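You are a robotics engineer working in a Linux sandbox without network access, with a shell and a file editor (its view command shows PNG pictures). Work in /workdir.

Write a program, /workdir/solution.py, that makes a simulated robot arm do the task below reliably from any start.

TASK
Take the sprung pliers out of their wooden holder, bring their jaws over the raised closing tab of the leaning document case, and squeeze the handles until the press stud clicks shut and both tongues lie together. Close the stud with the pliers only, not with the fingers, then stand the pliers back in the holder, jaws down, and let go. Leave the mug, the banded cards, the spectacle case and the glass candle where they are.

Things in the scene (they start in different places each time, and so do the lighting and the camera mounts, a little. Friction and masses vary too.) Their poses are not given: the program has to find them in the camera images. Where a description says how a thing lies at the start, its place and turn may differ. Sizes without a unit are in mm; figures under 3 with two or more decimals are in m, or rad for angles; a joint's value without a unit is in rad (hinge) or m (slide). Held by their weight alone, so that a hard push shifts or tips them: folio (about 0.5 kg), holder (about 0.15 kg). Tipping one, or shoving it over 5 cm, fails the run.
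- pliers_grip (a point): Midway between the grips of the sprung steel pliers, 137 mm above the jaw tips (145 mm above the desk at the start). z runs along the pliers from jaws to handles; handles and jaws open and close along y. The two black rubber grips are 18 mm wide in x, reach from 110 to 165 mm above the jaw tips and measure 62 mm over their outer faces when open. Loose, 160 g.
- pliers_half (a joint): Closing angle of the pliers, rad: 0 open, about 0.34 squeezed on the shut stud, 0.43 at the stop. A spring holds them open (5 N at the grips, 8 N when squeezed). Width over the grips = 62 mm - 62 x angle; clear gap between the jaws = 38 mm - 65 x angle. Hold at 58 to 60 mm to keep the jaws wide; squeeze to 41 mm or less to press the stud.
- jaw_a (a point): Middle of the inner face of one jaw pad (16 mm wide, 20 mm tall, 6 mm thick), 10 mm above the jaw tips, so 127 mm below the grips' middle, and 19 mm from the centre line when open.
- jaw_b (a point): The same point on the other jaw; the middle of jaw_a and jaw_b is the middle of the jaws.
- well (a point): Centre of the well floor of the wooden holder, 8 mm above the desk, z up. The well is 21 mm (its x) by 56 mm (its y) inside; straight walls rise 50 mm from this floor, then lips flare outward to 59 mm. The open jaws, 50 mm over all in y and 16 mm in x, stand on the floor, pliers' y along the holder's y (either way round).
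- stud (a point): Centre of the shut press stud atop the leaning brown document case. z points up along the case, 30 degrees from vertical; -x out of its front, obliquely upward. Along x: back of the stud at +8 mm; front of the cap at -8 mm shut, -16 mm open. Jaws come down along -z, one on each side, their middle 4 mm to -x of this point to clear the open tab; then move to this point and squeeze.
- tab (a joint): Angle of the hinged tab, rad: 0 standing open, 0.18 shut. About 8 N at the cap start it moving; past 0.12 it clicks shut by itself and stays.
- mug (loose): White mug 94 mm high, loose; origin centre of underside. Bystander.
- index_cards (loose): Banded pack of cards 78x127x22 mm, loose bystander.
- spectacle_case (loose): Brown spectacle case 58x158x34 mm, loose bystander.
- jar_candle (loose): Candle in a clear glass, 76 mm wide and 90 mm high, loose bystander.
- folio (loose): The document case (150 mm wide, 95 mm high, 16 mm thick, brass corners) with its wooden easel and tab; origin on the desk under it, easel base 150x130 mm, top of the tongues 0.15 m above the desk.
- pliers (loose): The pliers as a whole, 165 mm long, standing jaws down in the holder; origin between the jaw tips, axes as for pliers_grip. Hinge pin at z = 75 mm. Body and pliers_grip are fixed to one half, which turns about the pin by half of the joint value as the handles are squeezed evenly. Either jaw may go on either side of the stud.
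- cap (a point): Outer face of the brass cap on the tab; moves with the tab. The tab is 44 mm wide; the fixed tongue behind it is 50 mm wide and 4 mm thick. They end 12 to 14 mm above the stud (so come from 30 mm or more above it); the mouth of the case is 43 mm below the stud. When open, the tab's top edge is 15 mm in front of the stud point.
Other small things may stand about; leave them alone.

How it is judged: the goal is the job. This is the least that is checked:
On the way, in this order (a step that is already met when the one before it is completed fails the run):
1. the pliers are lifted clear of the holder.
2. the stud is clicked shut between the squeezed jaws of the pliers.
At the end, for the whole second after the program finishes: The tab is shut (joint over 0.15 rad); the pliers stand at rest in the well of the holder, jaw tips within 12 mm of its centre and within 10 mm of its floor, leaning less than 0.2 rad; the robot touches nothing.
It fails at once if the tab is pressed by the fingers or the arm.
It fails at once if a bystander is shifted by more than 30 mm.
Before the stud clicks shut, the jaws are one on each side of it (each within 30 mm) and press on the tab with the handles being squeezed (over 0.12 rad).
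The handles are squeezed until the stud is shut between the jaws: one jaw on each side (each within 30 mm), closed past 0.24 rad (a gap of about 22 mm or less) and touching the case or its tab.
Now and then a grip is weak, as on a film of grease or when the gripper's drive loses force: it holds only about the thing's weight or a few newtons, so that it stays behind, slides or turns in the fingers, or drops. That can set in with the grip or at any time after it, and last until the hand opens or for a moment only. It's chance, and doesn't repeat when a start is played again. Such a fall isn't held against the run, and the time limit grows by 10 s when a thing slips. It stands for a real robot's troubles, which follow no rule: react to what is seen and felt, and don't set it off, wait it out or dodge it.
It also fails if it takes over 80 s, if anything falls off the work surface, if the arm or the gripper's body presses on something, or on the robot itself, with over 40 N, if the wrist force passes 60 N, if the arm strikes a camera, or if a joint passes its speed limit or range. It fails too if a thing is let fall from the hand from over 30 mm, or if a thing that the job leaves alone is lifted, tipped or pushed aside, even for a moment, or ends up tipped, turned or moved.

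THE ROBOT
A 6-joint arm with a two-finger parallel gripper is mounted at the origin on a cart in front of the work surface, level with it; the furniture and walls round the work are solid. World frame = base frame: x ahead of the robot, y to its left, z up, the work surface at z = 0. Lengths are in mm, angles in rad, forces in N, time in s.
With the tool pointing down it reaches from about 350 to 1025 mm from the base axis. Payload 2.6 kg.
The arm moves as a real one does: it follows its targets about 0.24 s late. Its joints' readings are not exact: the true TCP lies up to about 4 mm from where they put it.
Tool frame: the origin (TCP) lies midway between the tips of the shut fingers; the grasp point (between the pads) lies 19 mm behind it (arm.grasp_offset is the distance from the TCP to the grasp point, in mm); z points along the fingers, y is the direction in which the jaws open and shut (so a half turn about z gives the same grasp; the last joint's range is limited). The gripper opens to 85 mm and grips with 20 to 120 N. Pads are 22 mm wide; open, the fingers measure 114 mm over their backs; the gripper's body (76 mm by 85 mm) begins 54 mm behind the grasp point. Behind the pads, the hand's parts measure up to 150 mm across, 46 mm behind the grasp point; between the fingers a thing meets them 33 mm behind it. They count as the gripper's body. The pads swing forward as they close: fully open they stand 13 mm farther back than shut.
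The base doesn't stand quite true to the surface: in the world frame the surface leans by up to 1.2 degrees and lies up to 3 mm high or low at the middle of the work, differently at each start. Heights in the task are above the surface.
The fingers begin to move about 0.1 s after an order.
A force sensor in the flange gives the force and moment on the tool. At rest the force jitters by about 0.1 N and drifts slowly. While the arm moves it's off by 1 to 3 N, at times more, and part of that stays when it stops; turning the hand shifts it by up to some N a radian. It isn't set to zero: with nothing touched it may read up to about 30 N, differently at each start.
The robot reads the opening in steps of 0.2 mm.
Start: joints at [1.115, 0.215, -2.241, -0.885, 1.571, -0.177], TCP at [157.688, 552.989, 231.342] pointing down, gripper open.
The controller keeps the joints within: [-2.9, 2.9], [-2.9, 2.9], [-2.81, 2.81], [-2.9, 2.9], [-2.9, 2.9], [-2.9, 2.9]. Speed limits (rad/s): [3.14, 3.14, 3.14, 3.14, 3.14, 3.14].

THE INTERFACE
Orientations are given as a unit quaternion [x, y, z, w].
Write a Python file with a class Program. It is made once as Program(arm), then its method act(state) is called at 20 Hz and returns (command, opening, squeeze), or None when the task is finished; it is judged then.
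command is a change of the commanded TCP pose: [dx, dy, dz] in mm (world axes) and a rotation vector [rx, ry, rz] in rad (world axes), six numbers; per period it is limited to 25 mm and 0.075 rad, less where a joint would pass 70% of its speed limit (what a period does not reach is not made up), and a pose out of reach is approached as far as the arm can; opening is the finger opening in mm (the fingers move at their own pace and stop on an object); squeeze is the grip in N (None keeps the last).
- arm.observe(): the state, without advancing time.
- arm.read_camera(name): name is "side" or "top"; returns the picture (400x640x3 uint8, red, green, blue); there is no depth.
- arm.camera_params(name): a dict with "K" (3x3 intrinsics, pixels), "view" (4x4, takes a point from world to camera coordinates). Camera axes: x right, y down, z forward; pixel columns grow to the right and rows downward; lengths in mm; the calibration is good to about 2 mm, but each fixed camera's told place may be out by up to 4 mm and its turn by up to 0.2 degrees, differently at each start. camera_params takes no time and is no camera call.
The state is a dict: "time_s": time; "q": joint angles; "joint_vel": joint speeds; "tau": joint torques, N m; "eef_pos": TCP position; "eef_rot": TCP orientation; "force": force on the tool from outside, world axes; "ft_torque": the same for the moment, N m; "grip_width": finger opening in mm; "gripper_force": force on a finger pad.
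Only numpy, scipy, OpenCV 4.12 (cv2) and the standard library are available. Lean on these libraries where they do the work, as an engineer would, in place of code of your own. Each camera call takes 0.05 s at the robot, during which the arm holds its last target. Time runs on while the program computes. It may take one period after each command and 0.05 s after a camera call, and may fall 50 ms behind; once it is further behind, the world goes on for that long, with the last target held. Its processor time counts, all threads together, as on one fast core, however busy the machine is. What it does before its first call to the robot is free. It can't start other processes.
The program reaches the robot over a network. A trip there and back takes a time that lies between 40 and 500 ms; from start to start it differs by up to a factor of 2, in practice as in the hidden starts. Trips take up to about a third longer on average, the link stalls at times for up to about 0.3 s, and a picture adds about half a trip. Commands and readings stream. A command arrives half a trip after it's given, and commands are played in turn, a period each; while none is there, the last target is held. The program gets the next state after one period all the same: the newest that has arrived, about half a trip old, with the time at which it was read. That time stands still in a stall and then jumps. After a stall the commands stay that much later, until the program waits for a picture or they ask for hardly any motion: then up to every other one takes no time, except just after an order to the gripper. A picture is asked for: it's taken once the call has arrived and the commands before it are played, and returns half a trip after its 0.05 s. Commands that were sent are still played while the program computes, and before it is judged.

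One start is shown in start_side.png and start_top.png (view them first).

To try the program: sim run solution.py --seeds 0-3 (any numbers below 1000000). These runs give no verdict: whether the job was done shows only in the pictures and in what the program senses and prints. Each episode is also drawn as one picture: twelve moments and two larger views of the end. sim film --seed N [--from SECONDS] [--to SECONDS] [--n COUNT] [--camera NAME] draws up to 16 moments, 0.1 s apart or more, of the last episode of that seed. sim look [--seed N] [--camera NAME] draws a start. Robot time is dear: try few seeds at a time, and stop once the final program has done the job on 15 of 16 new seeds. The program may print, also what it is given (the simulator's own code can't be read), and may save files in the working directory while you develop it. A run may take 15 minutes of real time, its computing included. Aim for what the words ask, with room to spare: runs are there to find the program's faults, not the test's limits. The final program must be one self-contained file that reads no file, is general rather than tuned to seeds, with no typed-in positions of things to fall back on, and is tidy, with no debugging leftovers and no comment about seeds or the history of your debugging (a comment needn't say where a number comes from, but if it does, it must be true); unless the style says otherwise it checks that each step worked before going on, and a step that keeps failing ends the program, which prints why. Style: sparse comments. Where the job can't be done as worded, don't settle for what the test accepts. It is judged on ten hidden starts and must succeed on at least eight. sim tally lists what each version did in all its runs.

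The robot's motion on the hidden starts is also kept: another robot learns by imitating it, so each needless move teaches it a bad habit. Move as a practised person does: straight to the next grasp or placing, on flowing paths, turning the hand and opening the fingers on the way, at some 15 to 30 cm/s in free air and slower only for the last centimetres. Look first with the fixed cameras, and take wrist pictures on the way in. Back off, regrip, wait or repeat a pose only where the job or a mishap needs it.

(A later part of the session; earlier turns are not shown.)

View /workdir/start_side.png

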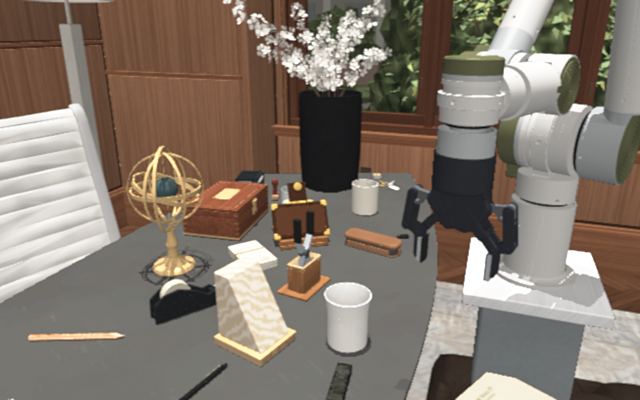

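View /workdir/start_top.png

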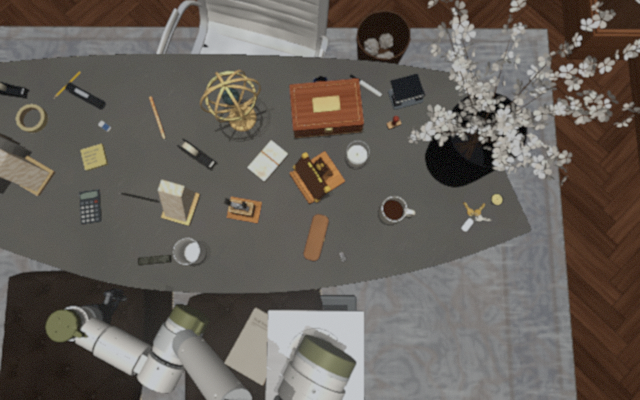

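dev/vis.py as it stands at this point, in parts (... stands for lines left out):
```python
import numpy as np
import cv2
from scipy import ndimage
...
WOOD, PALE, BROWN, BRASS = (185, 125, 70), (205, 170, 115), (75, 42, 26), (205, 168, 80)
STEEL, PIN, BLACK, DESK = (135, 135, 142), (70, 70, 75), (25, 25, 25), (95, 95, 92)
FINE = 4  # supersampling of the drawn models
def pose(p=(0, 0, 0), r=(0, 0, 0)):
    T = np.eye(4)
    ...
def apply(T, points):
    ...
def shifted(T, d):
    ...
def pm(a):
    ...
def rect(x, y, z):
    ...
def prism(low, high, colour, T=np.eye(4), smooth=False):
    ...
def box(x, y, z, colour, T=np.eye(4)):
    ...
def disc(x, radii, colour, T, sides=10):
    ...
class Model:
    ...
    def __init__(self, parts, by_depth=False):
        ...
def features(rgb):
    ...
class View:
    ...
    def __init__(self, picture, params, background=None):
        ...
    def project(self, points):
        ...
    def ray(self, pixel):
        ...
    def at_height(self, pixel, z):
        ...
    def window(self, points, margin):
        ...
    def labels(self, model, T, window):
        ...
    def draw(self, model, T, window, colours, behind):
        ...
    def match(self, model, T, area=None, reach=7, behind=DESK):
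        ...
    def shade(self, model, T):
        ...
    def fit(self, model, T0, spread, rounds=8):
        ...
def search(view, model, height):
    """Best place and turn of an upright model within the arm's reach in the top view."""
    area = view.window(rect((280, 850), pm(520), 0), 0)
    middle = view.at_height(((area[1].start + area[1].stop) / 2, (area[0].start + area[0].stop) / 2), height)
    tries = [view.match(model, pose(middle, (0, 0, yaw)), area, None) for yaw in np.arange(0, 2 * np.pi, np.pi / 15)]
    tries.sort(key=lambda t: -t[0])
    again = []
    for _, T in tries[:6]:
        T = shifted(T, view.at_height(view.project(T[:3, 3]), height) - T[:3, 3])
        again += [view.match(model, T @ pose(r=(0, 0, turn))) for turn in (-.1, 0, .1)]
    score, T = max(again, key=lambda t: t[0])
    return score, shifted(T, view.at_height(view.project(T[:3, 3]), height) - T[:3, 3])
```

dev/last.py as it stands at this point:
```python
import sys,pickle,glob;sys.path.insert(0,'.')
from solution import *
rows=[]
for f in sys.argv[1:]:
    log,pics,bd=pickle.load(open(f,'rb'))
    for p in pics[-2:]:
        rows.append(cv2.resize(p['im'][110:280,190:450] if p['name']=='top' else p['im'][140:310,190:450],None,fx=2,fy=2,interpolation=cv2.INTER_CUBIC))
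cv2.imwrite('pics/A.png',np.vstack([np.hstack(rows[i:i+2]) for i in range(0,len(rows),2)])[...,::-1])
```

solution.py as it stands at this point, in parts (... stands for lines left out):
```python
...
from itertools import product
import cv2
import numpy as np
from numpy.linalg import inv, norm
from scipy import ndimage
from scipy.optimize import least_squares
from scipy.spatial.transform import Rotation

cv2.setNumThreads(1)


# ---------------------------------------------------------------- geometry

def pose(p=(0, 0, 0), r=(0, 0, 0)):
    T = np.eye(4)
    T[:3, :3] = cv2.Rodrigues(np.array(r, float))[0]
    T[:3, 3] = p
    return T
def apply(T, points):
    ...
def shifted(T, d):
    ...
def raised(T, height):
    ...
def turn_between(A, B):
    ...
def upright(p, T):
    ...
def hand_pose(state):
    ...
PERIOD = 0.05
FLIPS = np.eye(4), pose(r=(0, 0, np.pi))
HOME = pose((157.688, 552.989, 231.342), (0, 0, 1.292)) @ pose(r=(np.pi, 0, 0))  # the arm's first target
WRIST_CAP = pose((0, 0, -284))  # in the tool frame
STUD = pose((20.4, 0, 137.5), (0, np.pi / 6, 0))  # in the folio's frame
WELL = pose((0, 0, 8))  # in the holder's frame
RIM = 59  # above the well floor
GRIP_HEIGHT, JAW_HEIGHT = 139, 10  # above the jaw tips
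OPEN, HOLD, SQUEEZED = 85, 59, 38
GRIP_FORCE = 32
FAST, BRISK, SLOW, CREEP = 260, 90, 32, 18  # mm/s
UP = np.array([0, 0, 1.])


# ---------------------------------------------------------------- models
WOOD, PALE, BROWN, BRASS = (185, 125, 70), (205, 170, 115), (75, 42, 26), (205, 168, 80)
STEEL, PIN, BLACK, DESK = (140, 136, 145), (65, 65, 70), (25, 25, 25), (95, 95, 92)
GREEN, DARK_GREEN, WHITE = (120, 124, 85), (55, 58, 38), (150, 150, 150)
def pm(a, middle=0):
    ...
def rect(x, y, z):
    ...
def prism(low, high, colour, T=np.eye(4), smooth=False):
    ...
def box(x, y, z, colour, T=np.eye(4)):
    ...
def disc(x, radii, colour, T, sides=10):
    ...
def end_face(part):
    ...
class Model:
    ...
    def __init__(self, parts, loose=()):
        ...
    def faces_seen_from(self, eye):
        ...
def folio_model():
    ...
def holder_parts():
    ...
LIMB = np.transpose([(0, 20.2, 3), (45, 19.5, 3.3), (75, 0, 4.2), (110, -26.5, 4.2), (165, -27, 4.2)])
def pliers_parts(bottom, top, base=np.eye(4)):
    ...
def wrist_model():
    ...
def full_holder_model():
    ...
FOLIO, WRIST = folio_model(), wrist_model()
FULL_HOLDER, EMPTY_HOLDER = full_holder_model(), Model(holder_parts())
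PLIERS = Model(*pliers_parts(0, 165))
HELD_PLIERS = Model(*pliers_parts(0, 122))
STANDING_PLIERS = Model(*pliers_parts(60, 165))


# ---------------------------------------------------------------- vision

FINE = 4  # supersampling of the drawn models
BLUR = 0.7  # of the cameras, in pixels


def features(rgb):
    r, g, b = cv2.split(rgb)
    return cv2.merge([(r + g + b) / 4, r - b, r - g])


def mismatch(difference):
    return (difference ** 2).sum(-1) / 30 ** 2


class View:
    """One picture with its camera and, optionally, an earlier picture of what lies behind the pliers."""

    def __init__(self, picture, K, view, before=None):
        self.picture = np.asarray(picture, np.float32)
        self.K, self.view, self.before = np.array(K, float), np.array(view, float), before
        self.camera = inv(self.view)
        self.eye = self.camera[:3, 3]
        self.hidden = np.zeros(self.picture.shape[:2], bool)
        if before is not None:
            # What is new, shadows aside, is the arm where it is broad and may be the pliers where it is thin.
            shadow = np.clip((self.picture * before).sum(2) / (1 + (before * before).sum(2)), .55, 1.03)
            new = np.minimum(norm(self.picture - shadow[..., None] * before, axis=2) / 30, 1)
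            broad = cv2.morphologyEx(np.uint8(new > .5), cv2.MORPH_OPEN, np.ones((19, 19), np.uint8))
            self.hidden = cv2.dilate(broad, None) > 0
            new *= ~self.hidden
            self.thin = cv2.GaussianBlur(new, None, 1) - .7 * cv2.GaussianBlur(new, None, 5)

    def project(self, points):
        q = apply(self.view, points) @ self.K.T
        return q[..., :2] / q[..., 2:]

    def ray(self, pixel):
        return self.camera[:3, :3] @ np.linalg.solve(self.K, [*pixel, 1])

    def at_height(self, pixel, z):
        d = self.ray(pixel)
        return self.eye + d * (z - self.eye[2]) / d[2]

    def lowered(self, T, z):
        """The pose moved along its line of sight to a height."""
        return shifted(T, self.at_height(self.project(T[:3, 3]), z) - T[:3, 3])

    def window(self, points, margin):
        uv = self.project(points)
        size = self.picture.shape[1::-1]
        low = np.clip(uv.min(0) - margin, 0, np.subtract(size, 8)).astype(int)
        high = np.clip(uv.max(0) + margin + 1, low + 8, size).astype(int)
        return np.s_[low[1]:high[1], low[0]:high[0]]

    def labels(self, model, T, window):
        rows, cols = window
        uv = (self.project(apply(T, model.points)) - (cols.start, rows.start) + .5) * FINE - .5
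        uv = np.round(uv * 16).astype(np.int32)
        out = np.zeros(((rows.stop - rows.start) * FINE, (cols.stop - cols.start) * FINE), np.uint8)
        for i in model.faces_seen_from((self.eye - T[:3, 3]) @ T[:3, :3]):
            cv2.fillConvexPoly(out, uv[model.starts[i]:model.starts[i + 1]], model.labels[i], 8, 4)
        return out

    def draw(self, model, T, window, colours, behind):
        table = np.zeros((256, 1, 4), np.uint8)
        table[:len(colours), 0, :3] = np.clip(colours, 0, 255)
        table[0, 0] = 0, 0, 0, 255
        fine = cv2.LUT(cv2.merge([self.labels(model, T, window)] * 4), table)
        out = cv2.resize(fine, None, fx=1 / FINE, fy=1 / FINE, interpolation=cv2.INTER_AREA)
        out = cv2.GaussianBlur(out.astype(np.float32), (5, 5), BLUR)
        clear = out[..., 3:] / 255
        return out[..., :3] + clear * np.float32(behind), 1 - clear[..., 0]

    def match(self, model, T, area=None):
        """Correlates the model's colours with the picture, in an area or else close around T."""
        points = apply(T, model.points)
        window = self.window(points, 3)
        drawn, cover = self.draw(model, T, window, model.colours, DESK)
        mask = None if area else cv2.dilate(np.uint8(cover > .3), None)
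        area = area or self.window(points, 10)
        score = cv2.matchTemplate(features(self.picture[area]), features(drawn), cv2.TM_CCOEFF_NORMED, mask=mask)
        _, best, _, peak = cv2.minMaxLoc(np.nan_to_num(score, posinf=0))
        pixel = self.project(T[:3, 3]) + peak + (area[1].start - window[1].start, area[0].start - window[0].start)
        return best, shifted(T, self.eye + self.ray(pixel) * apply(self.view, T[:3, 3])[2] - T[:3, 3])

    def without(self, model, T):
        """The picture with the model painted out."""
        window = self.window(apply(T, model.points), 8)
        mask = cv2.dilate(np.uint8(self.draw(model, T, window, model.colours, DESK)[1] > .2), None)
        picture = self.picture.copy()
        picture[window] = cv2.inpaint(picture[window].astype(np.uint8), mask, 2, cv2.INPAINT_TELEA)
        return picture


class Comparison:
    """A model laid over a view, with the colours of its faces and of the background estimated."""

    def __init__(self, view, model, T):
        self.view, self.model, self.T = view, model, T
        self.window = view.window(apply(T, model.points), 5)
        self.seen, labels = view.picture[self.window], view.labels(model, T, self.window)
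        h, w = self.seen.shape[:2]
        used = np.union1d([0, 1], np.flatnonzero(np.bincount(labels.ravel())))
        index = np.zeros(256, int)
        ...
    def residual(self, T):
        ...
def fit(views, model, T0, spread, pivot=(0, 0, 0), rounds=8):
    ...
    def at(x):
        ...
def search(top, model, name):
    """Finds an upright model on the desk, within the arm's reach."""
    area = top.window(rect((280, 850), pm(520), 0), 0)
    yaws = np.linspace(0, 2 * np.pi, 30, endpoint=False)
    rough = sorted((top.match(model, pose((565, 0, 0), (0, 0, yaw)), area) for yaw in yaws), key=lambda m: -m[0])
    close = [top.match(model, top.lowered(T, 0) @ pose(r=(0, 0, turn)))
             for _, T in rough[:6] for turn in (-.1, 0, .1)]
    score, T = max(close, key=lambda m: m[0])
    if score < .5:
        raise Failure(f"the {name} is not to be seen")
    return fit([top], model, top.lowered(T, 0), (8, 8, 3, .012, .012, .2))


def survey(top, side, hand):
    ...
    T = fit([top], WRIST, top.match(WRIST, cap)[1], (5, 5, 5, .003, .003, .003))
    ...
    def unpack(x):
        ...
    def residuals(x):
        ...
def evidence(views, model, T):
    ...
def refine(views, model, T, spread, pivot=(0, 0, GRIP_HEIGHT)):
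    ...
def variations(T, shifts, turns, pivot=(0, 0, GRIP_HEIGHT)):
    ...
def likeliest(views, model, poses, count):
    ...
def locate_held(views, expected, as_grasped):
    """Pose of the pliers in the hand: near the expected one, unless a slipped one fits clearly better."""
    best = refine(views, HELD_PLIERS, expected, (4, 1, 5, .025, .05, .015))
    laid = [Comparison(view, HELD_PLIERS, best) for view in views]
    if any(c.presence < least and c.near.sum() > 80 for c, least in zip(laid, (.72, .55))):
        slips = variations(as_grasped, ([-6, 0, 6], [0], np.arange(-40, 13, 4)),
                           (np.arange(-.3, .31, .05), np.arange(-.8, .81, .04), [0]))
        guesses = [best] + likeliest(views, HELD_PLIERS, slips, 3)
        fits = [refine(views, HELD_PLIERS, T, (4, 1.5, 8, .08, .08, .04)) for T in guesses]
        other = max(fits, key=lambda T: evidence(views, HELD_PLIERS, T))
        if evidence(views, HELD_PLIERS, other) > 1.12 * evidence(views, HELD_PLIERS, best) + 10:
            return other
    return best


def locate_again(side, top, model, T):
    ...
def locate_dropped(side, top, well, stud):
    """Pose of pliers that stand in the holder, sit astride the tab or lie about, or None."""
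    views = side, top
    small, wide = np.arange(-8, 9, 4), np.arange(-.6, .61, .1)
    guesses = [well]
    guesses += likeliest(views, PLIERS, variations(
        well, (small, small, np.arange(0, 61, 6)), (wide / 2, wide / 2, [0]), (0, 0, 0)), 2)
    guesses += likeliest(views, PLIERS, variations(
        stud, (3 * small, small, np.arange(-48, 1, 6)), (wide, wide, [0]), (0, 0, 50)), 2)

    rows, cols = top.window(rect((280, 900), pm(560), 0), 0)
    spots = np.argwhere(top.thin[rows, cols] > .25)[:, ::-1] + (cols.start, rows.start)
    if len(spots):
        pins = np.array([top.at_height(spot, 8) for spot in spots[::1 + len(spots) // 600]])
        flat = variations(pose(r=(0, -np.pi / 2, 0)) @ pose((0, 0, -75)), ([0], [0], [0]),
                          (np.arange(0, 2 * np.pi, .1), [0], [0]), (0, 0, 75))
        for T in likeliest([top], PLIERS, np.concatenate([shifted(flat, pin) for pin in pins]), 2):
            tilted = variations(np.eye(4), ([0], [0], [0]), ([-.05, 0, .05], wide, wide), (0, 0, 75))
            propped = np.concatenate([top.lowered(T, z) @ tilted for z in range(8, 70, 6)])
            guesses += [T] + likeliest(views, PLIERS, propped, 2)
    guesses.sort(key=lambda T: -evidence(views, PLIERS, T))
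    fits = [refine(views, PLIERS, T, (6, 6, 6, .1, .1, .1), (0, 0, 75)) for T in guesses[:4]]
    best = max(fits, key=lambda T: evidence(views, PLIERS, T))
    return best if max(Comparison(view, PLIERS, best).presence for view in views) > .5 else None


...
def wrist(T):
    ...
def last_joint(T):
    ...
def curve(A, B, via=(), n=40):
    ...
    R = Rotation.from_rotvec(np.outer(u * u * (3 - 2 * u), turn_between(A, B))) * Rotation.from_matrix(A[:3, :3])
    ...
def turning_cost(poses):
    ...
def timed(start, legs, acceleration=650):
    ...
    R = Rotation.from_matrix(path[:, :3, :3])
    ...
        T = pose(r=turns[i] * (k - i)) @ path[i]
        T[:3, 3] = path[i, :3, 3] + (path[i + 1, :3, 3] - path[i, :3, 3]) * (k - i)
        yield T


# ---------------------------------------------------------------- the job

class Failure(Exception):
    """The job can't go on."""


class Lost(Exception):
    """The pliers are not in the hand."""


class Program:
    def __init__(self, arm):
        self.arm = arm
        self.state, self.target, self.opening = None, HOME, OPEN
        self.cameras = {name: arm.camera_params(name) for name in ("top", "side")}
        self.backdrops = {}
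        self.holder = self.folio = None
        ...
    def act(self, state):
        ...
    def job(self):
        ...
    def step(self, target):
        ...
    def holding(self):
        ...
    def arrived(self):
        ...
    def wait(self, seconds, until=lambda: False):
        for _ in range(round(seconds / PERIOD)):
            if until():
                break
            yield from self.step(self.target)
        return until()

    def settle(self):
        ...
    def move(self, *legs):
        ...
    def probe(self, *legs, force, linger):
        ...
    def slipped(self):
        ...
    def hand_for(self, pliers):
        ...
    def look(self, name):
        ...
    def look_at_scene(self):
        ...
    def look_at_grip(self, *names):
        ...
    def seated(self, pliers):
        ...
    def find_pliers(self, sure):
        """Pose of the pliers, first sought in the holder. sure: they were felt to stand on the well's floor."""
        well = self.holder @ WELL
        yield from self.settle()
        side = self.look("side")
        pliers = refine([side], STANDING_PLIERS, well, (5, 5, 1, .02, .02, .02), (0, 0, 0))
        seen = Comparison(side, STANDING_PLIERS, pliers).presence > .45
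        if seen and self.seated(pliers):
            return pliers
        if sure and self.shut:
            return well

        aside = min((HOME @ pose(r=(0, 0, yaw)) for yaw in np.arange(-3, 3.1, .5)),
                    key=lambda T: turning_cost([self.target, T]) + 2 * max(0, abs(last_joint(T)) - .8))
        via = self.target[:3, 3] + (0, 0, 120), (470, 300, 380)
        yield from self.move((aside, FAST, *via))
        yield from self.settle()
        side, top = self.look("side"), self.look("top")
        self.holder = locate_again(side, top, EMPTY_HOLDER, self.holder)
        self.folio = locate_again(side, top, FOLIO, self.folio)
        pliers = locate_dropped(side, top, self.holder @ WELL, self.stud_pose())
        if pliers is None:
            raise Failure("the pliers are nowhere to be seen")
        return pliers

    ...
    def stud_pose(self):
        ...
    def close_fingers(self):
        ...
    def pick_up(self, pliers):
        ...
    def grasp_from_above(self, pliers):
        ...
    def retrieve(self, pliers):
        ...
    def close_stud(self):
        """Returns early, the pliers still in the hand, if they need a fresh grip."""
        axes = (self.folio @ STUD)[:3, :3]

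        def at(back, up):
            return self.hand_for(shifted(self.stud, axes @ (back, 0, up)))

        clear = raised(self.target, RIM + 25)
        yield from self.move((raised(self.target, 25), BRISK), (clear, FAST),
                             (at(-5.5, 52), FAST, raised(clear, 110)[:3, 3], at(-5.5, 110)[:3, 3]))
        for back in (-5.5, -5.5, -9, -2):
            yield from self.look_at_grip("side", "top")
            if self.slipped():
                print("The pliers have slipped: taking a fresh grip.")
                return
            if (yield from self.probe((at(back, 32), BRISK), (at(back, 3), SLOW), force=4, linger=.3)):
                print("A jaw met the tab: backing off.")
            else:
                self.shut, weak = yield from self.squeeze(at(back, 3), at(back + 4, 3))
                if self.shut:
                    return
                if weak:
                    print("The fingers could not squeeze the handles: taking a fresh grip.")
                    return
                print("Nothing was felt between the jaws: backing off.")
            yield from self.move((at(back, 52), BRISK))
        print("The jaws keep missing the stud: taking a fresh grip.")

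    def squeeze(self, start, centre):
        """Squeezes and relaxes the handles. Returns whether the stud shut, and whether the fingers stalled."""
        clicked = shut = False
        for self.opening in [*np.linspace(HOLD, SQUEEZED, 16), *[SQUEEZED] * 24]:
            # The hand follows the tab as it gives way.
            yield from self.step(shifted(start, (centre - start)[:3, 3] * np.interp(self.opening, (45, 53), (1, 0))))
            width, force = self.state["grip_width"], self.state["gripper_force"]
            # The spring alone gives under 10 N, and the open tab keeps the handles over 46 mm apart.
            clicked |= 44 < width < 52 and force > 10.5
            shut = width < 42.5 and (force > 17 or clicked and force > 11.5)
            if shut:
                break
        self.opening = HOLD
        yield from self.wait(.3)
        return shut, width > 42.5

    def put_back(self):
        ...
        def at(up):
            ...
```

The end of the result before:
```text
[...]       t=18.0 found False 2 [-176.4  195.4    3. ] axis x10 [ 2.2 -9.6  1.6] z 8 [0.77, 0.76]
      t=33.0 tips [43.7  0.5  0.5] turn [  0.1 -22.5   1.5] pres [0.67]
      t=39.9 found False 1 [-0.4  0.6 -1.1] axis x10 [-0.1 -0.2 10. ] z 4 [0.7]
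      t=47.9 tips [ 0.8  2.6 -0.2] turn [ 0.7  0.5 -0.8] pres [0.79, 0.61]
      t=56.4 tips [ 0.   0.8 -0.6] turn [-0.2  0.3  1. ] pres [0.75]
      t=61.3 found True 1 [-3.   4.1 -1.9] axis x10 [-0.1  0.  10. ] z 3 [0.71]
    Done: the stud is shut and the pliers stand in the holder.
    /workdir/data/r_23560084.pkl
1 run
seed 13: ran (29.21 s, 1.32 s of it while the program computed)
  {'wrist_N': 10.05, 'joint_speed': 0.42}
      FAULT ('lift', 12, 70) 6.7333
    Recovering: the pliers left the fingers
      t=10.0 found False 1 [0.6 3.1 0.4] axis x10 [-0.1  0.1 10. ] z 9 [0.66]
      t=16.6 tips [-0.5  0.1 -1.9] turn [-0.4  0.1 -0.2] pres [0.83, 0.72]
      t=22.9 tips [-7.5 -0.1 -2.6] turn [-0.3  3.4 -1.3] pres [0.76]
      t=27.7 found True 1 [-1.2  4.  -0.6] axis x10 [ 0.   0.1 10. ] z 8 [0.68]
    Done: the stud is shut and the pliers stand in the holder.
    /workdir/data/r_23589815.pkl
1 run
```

```bash
cd /workdir; python3 - <<'E'
s=open('solution.py').read()
def rep(a,b):
    global s
    assert a in s,a
    s=s.replace(a,b)
exc='''class Failure(Exception):
    """The job can't go on."""


class Lost(Exception):
    """The pliers are not in the hand."""


'''
rep(exc,"")
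rep("cv2.setNumThreads(1)\n\n\n","cv2.setNumThreads(1)\n\n\n"+exc)
rep("if sure and self.shut:","if sure and self.shut and not seen:")
rep("        return until()\n","")
rep('''        for self.opening in [*np.linspace(HOLD, SQUEEZED, 16), *[SQUEEZED] * 24]:
''','''        for opening in [*np.linspace(HOLD, SQUEEZED, 16), *[SQUEEZED] * 24]:
            self.opening = opening
''')
rep("np.interp(self.opening, (45","np.interp(opening, (45")
rep("BLUR = 0.7  # of the cameras, in pixels","BLUR = 0.7  # of the cameras, in pixels\nWORK_AREA = np.array(rect((270, 870), pm(570), 0))")
rep('''    area = top.window(rect((280, 850), pm(520), 0), 0)''','''    area, middle = top.window(WORK_AREA, 0), WORK_AREA.mean(0)''')
rep("pose((565, 0, 0), (0, 0, yaw))","pose(middle, (0, 0, yaw))")
rep("top.window(rect((280, 900), pm(560), 0), 0)","top.window(WORK_AREA, 0)")
rep("Finds an upright model on the desk, within the arm's reach.","Finds an upright model on the desk in front of the arm.")
rep('''        aside = min((HOME @''','''        # Swing the arm out of the top camera's view, keeping clear of the base.
        aside = min((HOME @''')
rep("via = self.target[:3, 3] + (0, 0, 120), (470, 300, 380)","via = self.target[:3, 3] + 120 * UP, HOME[:3, 3] + (310, -250, 150)")
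rep('''    """Pose of the pliers in the hand: near the expected one, unless a slipped one fits clearly better."""''','''    """Pose of the held pliers: near the expected one, unless a slipped one fits clearly better."""''')
rep('''    """A model laid over a view, with the colours of its faces and of the background estimated."""''','''    """A model laid over a view, with the colours of its faces and of the background estimated.

    evidence: how much better it explains the pixels than the background alone; presence: the same as a share.
    """''')
rep('''        for back in (-5.5, -5.5, -9, -2):''','''        for back in (AHEAD, AHEAD, AHEAD - 3.5, AHEAD + 3.5):''')
rep("(at(-5.5, 52), FAST, raised(clear, 110)[:3, 3], at(-5.5, 110)[:3, 3])","(at(AHEAD, 52), FAST, raised(clear, 110)[:3, 3], at(AHEAD, 110)[:3, 3])")
rep("OPEN, HOLD, SQUEEZED =","AHEAD = -5.5  # along the stud's x: where the jaws come down, clear of the open tab\nOPEN, HOLD, SQUEEZED =")
open('solution.py','w').write(s)
E
cat > dev/t8.py <<'E'
import sys,pickle,glob;sys.path.insert(0,'.')
from solution import *
seen=set()
for f in sorted(glob.glob('data/old/r_*')):
    log,pics,bd=pickle.load(open(f,'rb'));k=tuple(np.round(pics[2]['holder'][:2,3]/5))
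    if k in seen: continue
    seen.add(k);V=[View(p['im'],p['cam']['K'],p['cam']['view']) for p in pics[:2]]
    h,fo,_=survey(*V,hand_pose(pics[1]['st']));print('%.1f/%.1f'%(norm((h-pics[2]['holder'])[:3,3]),norm((fo-pics[2]['folio'])[:3,3])),end=' ')
E
python3 dev/t8.py; echo; awk 'length>120' solution.py; sim run solution.py --seeds 100-115 | sed 's/peaks (.*): //; /printed:/d'
```

```text
0.1/0.1 0.1/0.1 0.3/0.1 0.2/0.8 0.0/0.0 0.3/0.1 0.1/0.1 0.1/0.1 0.1/0.2 0.5/0.2 0.0/0.1 0.2/0.3 0.1/0.2 0.1/0.2 0.1/0.1 0.0/0.1 
seed 100: ran (22.95 s, 1.17 s of it while the program computed)
  {'wrist_N': 13.83, 'joint_speed': 0.3}
    Done: the stud is shut and the pliers stand in the holder.
seed 101: ran (25.1 s, 1.16 s of it while the program computed)
  {'wrist_N': 9.87, 'joint_speed': 0.32}
    Done: the stud is shut and the pliers stand in the holder.
seed 102: ran (24.9 s, 1.57 s of it while the program computed)
  {'wrist_N': 10.87, 'joint_speed': 0.38}
    Done: the stud is shut and the pliers stand in the holder.
seed 103: ran (22.74 s, 1.53 s of it while the program computed)
  {'wrist_N': 13.88, 'joint_speed': 0.41}
    Done: the stud is shut and the pliers stand in the holder.
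seed 104: ran (22.03 s, 1.27 s of it while the program computed)
  {'wrist_N': 11.24, 'joint_speed': 0.35}
    Done: the stud is shut and the pliers stand in the holder.
seed 105: ran (26.42 s, 1.53 s of it while the program computed)
  {'wrist_N': 8.77, 'joint_speed': 0.29}
    Done: the stud is shut and the pliers stand in the holder.
seed 106: ran (24.28 s, 1.15 s of it while the program computed)
  {'wrist_N': 10.81, 'joint_speed': 0.34}
    Done: the stud is shut and the pliers stand in the holder.
seed 107: ran (23.62 s, 1.17 s of it while the program computed)
  {'wrist_N': 7.94, 'joint_speed': 0.3}
    Done: the stud is shut and the pliers stand in the holder.
seed 108: ran (22.21 s, 1.12 s of it while the program computed)
  {'wrist_N': 8.84, 'joint_speed': 0.35}
    Done: the stud is shut and the pliers stand in the holder.
seed 109: ran (23.72 s, 1.27 s of it while the program computed)
  {'wrist_N': 14.37, 'joint_speed': 0.3}
    Done: the stud is shut and the pliers stand in the holder.
seed 110: ran (25.05 s, 1.31 s of it while the program computed)
  {'wrist_N': 13.03, 'joint_speed': 0.33}
    Done: the stud is shut and the pliers stand in the holder.
seed 111: ran (23.46 s, 1.73 s of it while the program computed)
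  {'wrist_N': 15.77, 'joint_speed': 0.4}
    Done: the stud is shut and the pliers stand in the holder.
seed 112: ran (24.92 s, 1.27 s of it while the program computed)
  {'wrist_N': 11.41, 'joint_speed': 0.41}
    Done: the stud is shut and the pliers stand in the holder.
seed 113: ran (25.62 s, 1.48 s of it while the program computed)
  {'wrist_N': 9.81, 'joint_speed': 0.4}
    Done: the stud is shut and the pliers stand in the holder.
seed 114: ran (22.92 s, 1.22 s of it while the program computed)
  {'wrist_N': 11.09, 'joint_speed': 0.32}
    Done: the stud is shut and the pliers stand in the holder.
seed 115: ran (25.59 s, 1.22 s of it while the program computed)
  {'wrist_N': 8.35, 'joint_speed': 0.36}
    Done: the stud is shut and the pliers stand in the holder.
seed 100 drawn, picture: /workdir/pics/film_72_100.png
seed 101 drawn, picture: /workdir/pics/film_72_101.png
seed 102 drawn, picture: /workdir/pics/film_72_102.png
seed 103 drawn, picture: /workdir/pics/film_72_103.png
seed 104 drawn, picture: /workdir/pics/film_72_104.png
seed 105 drawn, picture: /workdir/pics/film_72_105.png
seed 106 drawn, picture: /workdir/pics/film_72_106.png
seed 107 drawn, picture: /workdir/pics/film_72_107.png
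seed 108 drawn, picture: /workdir/pics/film_72_108.png
seed 109 drawn, picture: /workdir/pics/film_72_109.png
seed 110 drawn, picture: /workdir/pics/film_72_110.png
seed 111 drawn, picture: /workdir/pics/film_72_111.png
seed 112 drawn, picture: /workdir/pics/film_72_112.png
seed 113 drawn, picture: /workdir/pics/film_72_113.png
seed 114 drawn, picture: /workdir/pics/film_72_114.png
seed 115 drawn, picture: /workdir/pics/film_72_115.png
16 run
```

```bash
cd /workdir; python3 - <<'E'
import cv2,numpy as np
L=[];D=[]
for i in range(100,116):
    im=cv2.imread(f'pics/film_72_{i}.png')
    t=cv2.resize(im[815:985,170:450],None,fx=1.4,fy=1.4,interpolation=cv2.INTER_CUBIC);s=cv2.resize(im[825:1025,780:1015],(t.shape[1],333),interpolation=cv2.INTER_CUBIC)
    x=np.clip(np.vstack([t,s])*1.35,0,255).astype(np.uint8);cv2.putText(x,str(i),(3,16),0,.6,(0,255,255));L.append(x)
for k in(0,1): cv2.imwrite(f'pics/E{k}.png',np.vstack([np.hstack(L[k*8+j*4:k*8+j*4+4]) for j in range(2)]))
E
sim tally | tail -8
```

View /workdir/pics/E0.png

View /workdir/pics/E1.png

View /workdir/pics/film_72_105.png

```text
version 15, dev/run_in_12.py: 1 runs, on seeds 5; peak wrist force 18 N, highest fall 0 mm, largest shift of a thing to be left alone 0 mm
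version 16, dev/run_back_12.py: 2 runs, on seeds 6-7; peak wrist force 22 N, highest fall 139 mm, largest shift of a thing to be left alone 0 mm
version 17, dev/run_sq_14.py: 2 runs, on seeds 8-9; peak wrist force 39 N, highest fall 3 mm, largest shift of a thing to be left alone 0 mm
version 18, dev/run_sq_14.py: 1 runs, on seeds 8; peak wrist force 18 N, highest fall 3 mm, largest shift of a thing to be left alone 0 mm
version 19, dev/run_lift_1.py: 1 runs, on seeds 10; peak wrist force 9 N, highest fall 0 mm, largest shift of a thing to be left alone 0 mm
version 20, dev/run_mid_12.py: 1 runs, on seeds 11; peak wrist force 20 N, highest fall 133 mm, largest shift of a thing to be left alone 0 mm
version 21, dev/run_lift_12.py: 1 runs, on seeds 13; peak wrist force 10 N, highest fall 0 mm, largest shift of a thing to be left alone 0 mm
version 22, solution.py as it stands: 16 runs, on seeds 100-115; peak wrist force 16 N, highest fall 0 mm, largest shift of a thing to be left alone 1 mm
```

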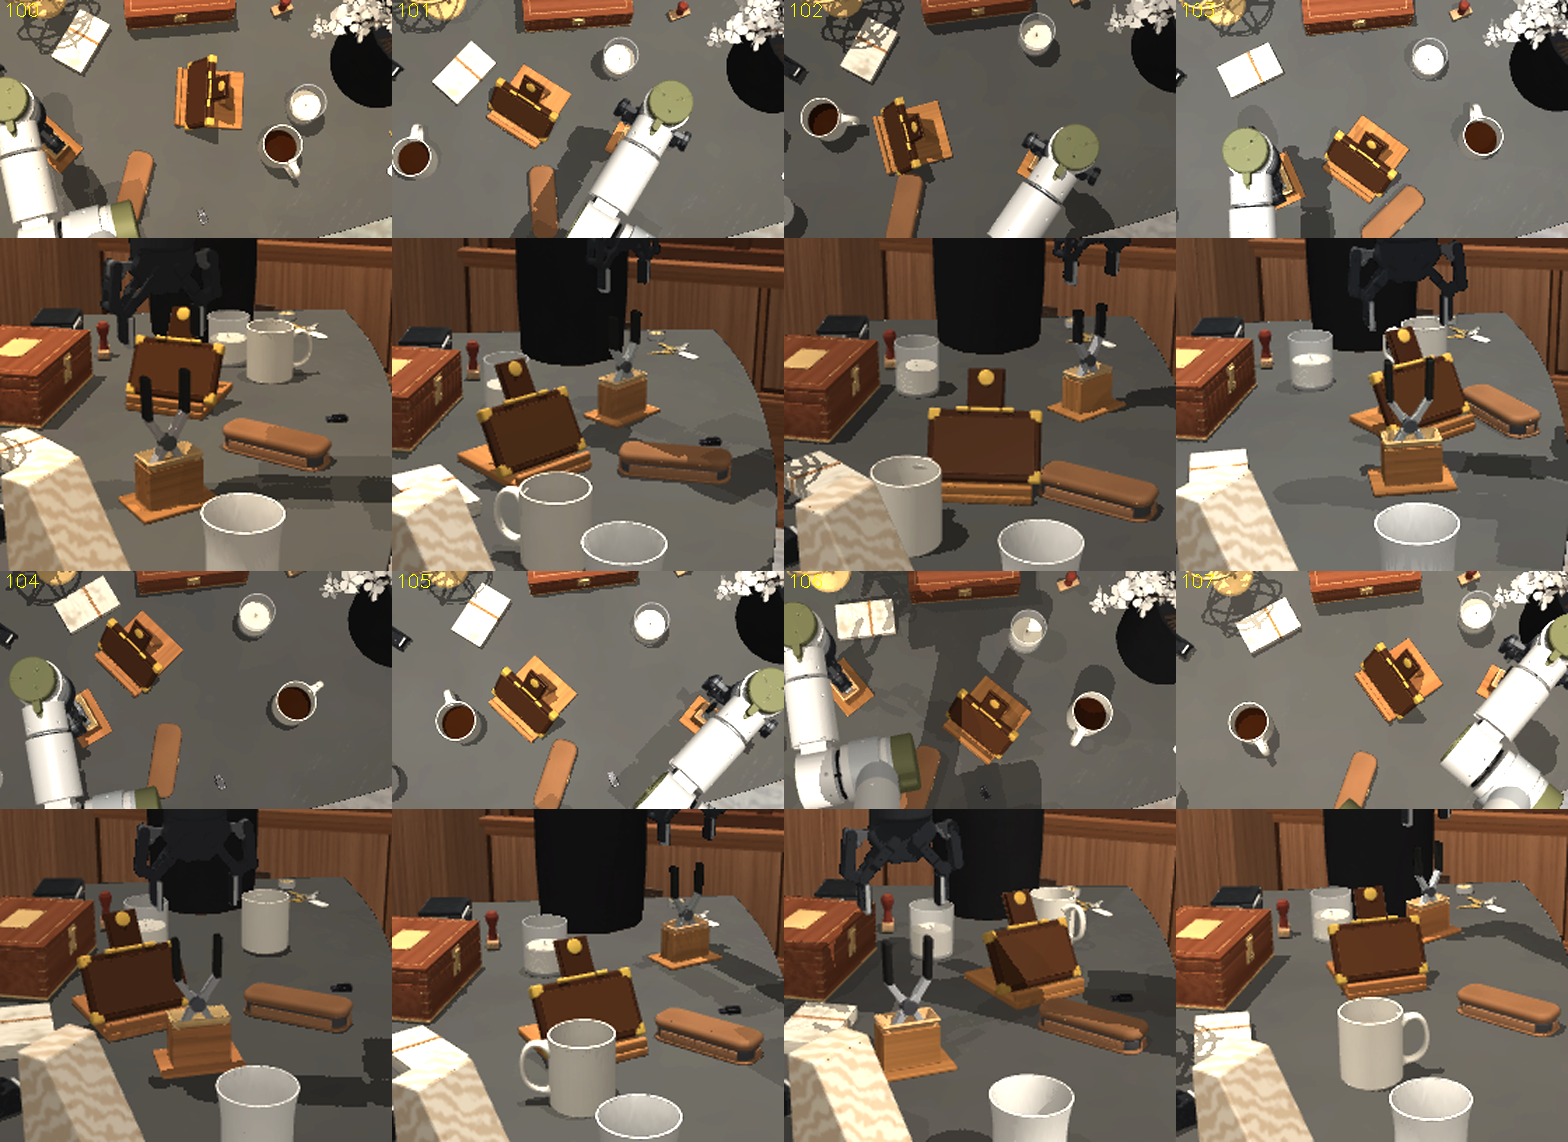

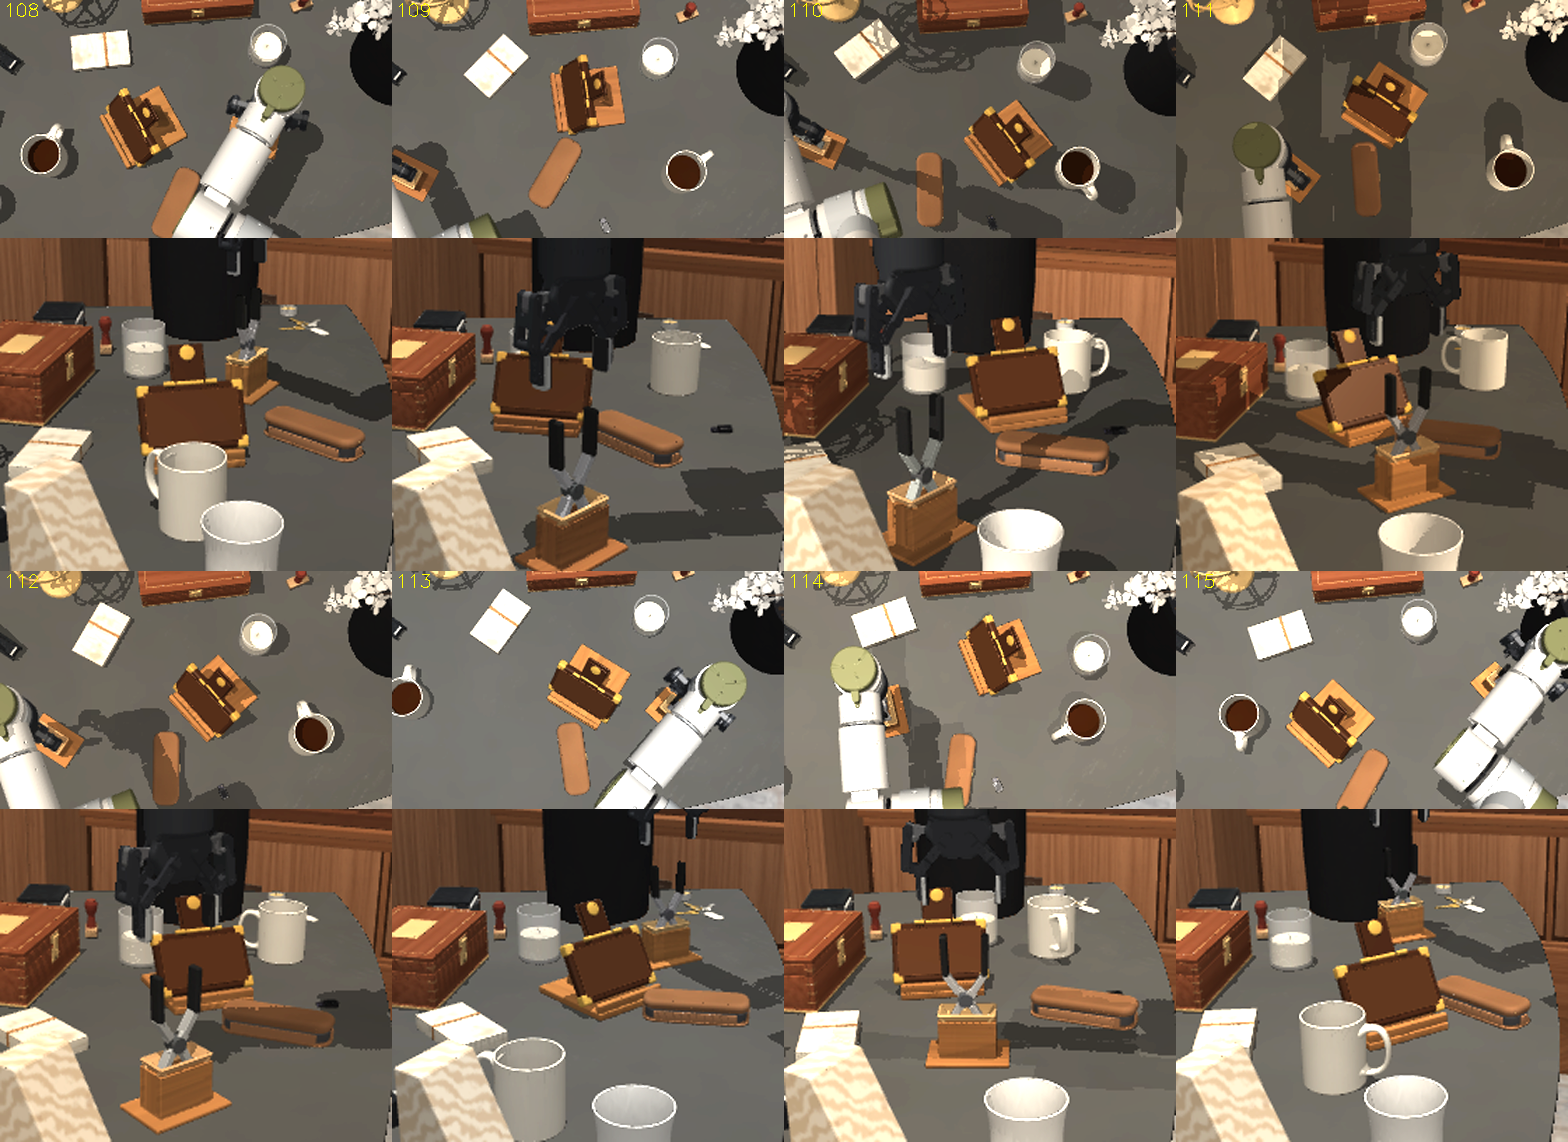

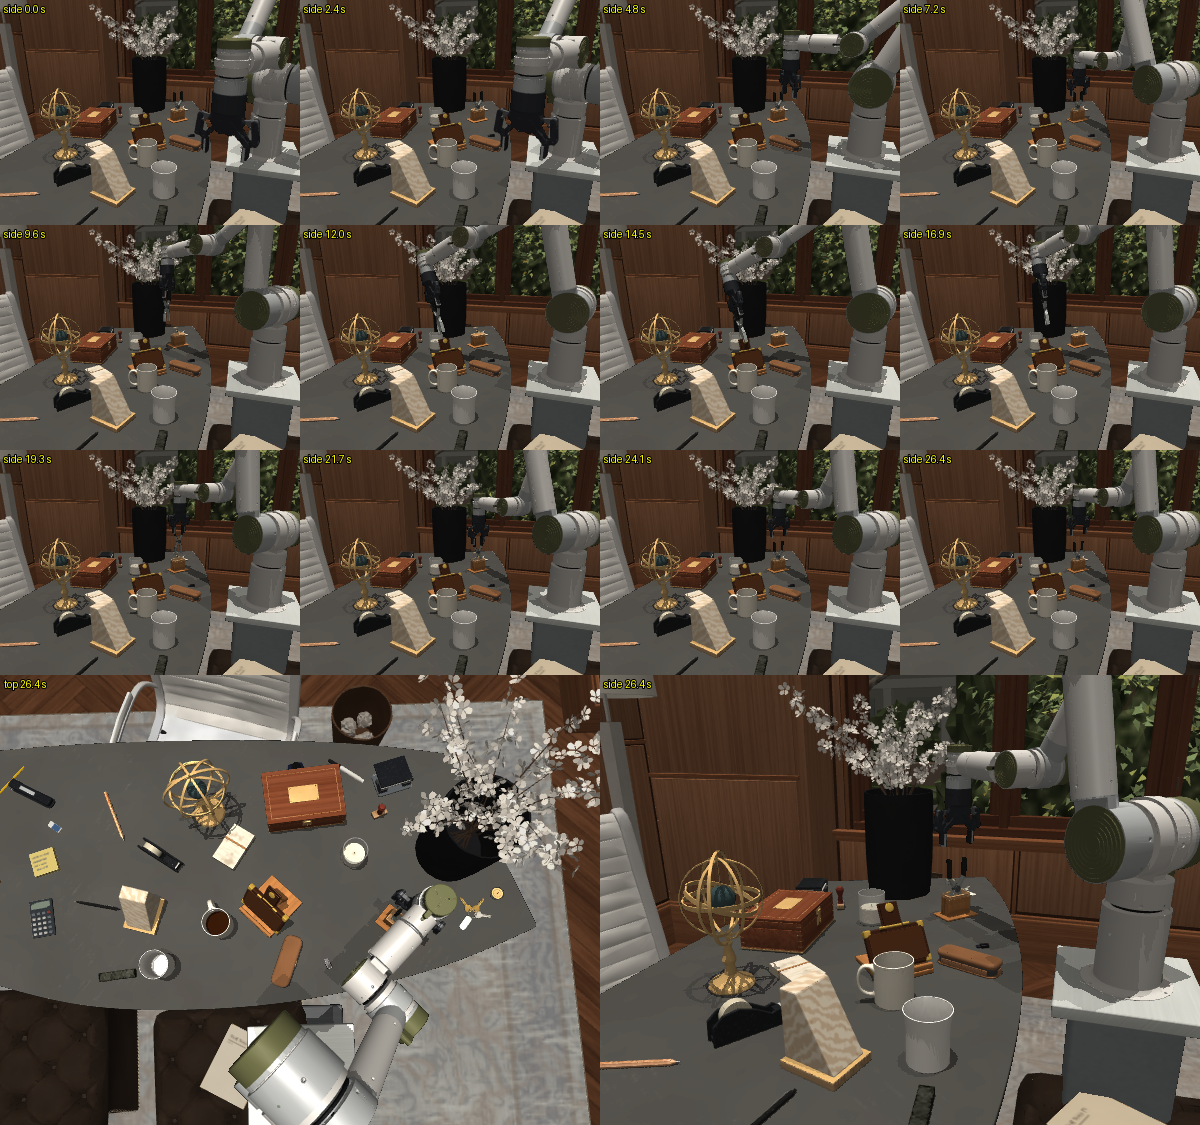

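```bash
cd /workdir; sim tally; for i in $(seq 100 115); do sim film --seed $i --camera top --n 2 | sed 's/picture: //' ; done > dev/tops.txt; python3 - <<'E'
import cv2,numpy as np
L=[]
for i,f in enumerate(open('dev/tops.txt').read().split()):
    im=cv2.imread(f);w=im.shape[1]//2;d=cv2.absdiff(im[:,:w],im[:,w:]).max(2)
    x=(im[:,:w]*.6).astype(np.uint8);x[d>25]=(0,0,255);x=x[70:330,90:490].copy();cv2.putText(x,str(100+i),(3,16),0,.6,(0,255,255));L.append(x)
cv2.imwrite('pics/A.png',np.vstack([np.hstack(L[j*4:j*4+4]) for j in range(4)]))
E
```

View /workdir/pics/A.png

```text
versions 1-10: 41 runs
version 11, dev/run_early_12.py: 2 runs, on seeds 1-2; peak wrist force 12 N, highest fall 91 mm, largest shift of a thing to be left alone 6 mm
version 12, dev/run_in_12.py: 2 runs, on seeds 4-5; peak wrist force 57 N, highest fall 83 mm, largest shift of a thing to be left alone 0 mm
version 13, dev/run_hover_12.py: 1 runs, on seeds 3; peak wrist force 12 N, highest fall 0 mm, largest shift of a thing to be left alone 0 mm
version 14, dev/run_early_12.py: 1 runs, on seeds 1; peak wrist force 23 N, highest fall 97 mm, largest shift of a thing to be left alone 3 mm
version 15, dev/run_in_12.py: 1 runs, on seeds 5; peak wrist force 18 N, highest fall 0 mm, largest shift of a thing to be left alone 0 mm
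version 16, dev/run_back_12.py: 2 runs, on seeds 6-7; peak wrist force 22 N, highest fall 139 mm, largest shift of a thing to be left alone 0 mm
version 17, dev/run_sq_14.py: 2 runs, on seeds 8-9; peak wrist force 39 N, highest fall 3 mm, largest shift of a thing to be left alone 0 mm
version 18, dev/run_sq_14.py: 1 runs, on seeds 8; peak wrist force 18 N, highest fall 3 mm, largest shift of a thing to be left alone 0 mm
version 19, dev/run_lift_1.py: 1 runs, on seeds 10; peak wrist force 9 N, highest fall 0 mm, largest shift of a thing to be left alone 0 mm
version 20, dev/run_mid_12.py: 1 runs, on seeds 11; peak wrist force 20 N, highest fall 133 mm, largest shift of a thing to be left alone 0 mm
version 21, dev/run_lift_12.py: 1 runs, on seeds 13; peak wrist force 10 N, highest fall 0 mm, largest shift of a thing to be left alone 0 mm
version 22, solution.py as it stands: 16 runs, on seeds 100-115; peak wrist force 16 N, highest fall 0 mm, largest shift of a thing to be left alone 1 mm
```

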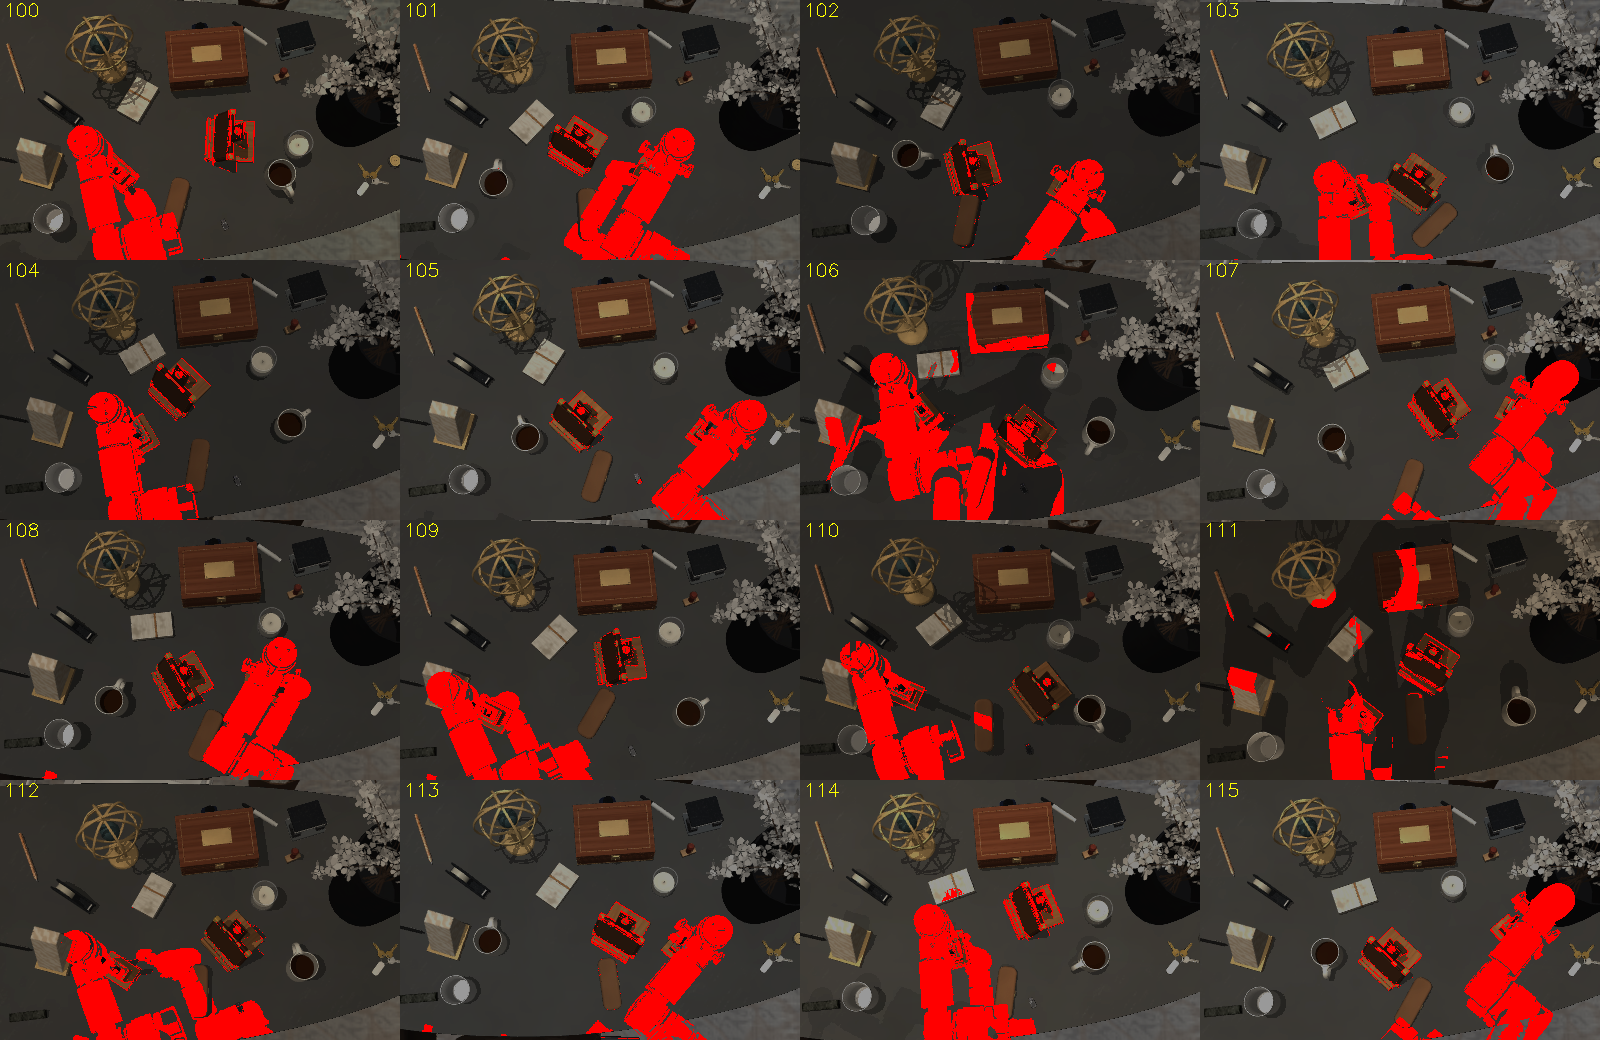

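```bash
cd /workdir; cat > dev/slide.py <<'E'
import cv2,numpy as np,sys
for f in open(sys.argv[1]).read().split():
    im=cv2.imread(f).astype(np.float32);w=im.shape[1]//2;A,B=im[:,:w],im[:,w:]
    br=((A[...,2]>1.5*A[...,1])&(A[...,2]<75)&(A[...,2]>20)&(A[...,1]>1.3*A[...,0])).astype(np.uint8);br[:150]=0;br[280:]=0;br[:,:220]=0;br[:,380:]=0
    n,l,st,c=cv2.connectedComponentsWithStats(cv2.morphologyEx(br,cv2.MORPH_OPEN,np.ones((5,5))));k=1+np.argmax(st[1:,4]);P=np.argwhere(l==k)[:,::-1].astype(float)
    e=np.linalg.eigh(np.cov(P.T))[1][:,0];e*=np.sign(e[0]-e[1]);x,y=(c[k]+8*e).astype(int)
    F=lambda I:cv2.GaussianBlur(((I[...,2]-I[...,0])/(I.sum(2)+20))[y-36:y+36,x-36:x+36],None,1)
    m=np.zeros((72,72),np.uint8);cv2.circle(m,(36,36),31,1,-1);cv2.circle(m,tuple((36+8*e).astype(int)),10,0,-1)
    _,W=cv2.findTransformECC(F(A),F(B),np.eye(2,3,dtype=np.float32),cv2.MOTION_EUCLIDEAN,(3,100,1e-5),m,1)
    d=(W@[36,36,1]-36)*3;print(f[-7:-4],'back %.1f lateral %.1f turn %.1f'%(d@e,d@[-e[1],e[0]],np.degrees(W[1,0])))
E
python3 dev/slide.py dev/tops.txt
```

```text
100 back -2.3 lateral 1.4 turn -0.2
101 back -2.5 lateral 0.6 turn 0.1
102 back -1.3 lateral 1.5 turn 0.1
103 back 0.2 lateral 0.2 turn 0.6
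104 back -2.0 lateral 0.4 turn -0.1
105 back -0.2 lateral 1.0 turn 0.4
106 back -1.8 lateral 0.9 turn 0.7
107 back -1.7 lateral 1.0 turn -0.2
108 back -1.4 lateral 1.1 turn 0.7
109 back -0.7 lateral 1.7 turn 0.4
110 back -0.1 lateral 0.2 turn -0.4
111 back -3.8 lateral 1.3 turn -0.2
112 back -0.4 lateral -0.0 turn 0.5
113 back -2.1 lateral 0.8 turn -0.1
114 back 3.1 lateral 0.5 turn 0.5
115 back 0.7 lateral 0.8 turn 0.1
```

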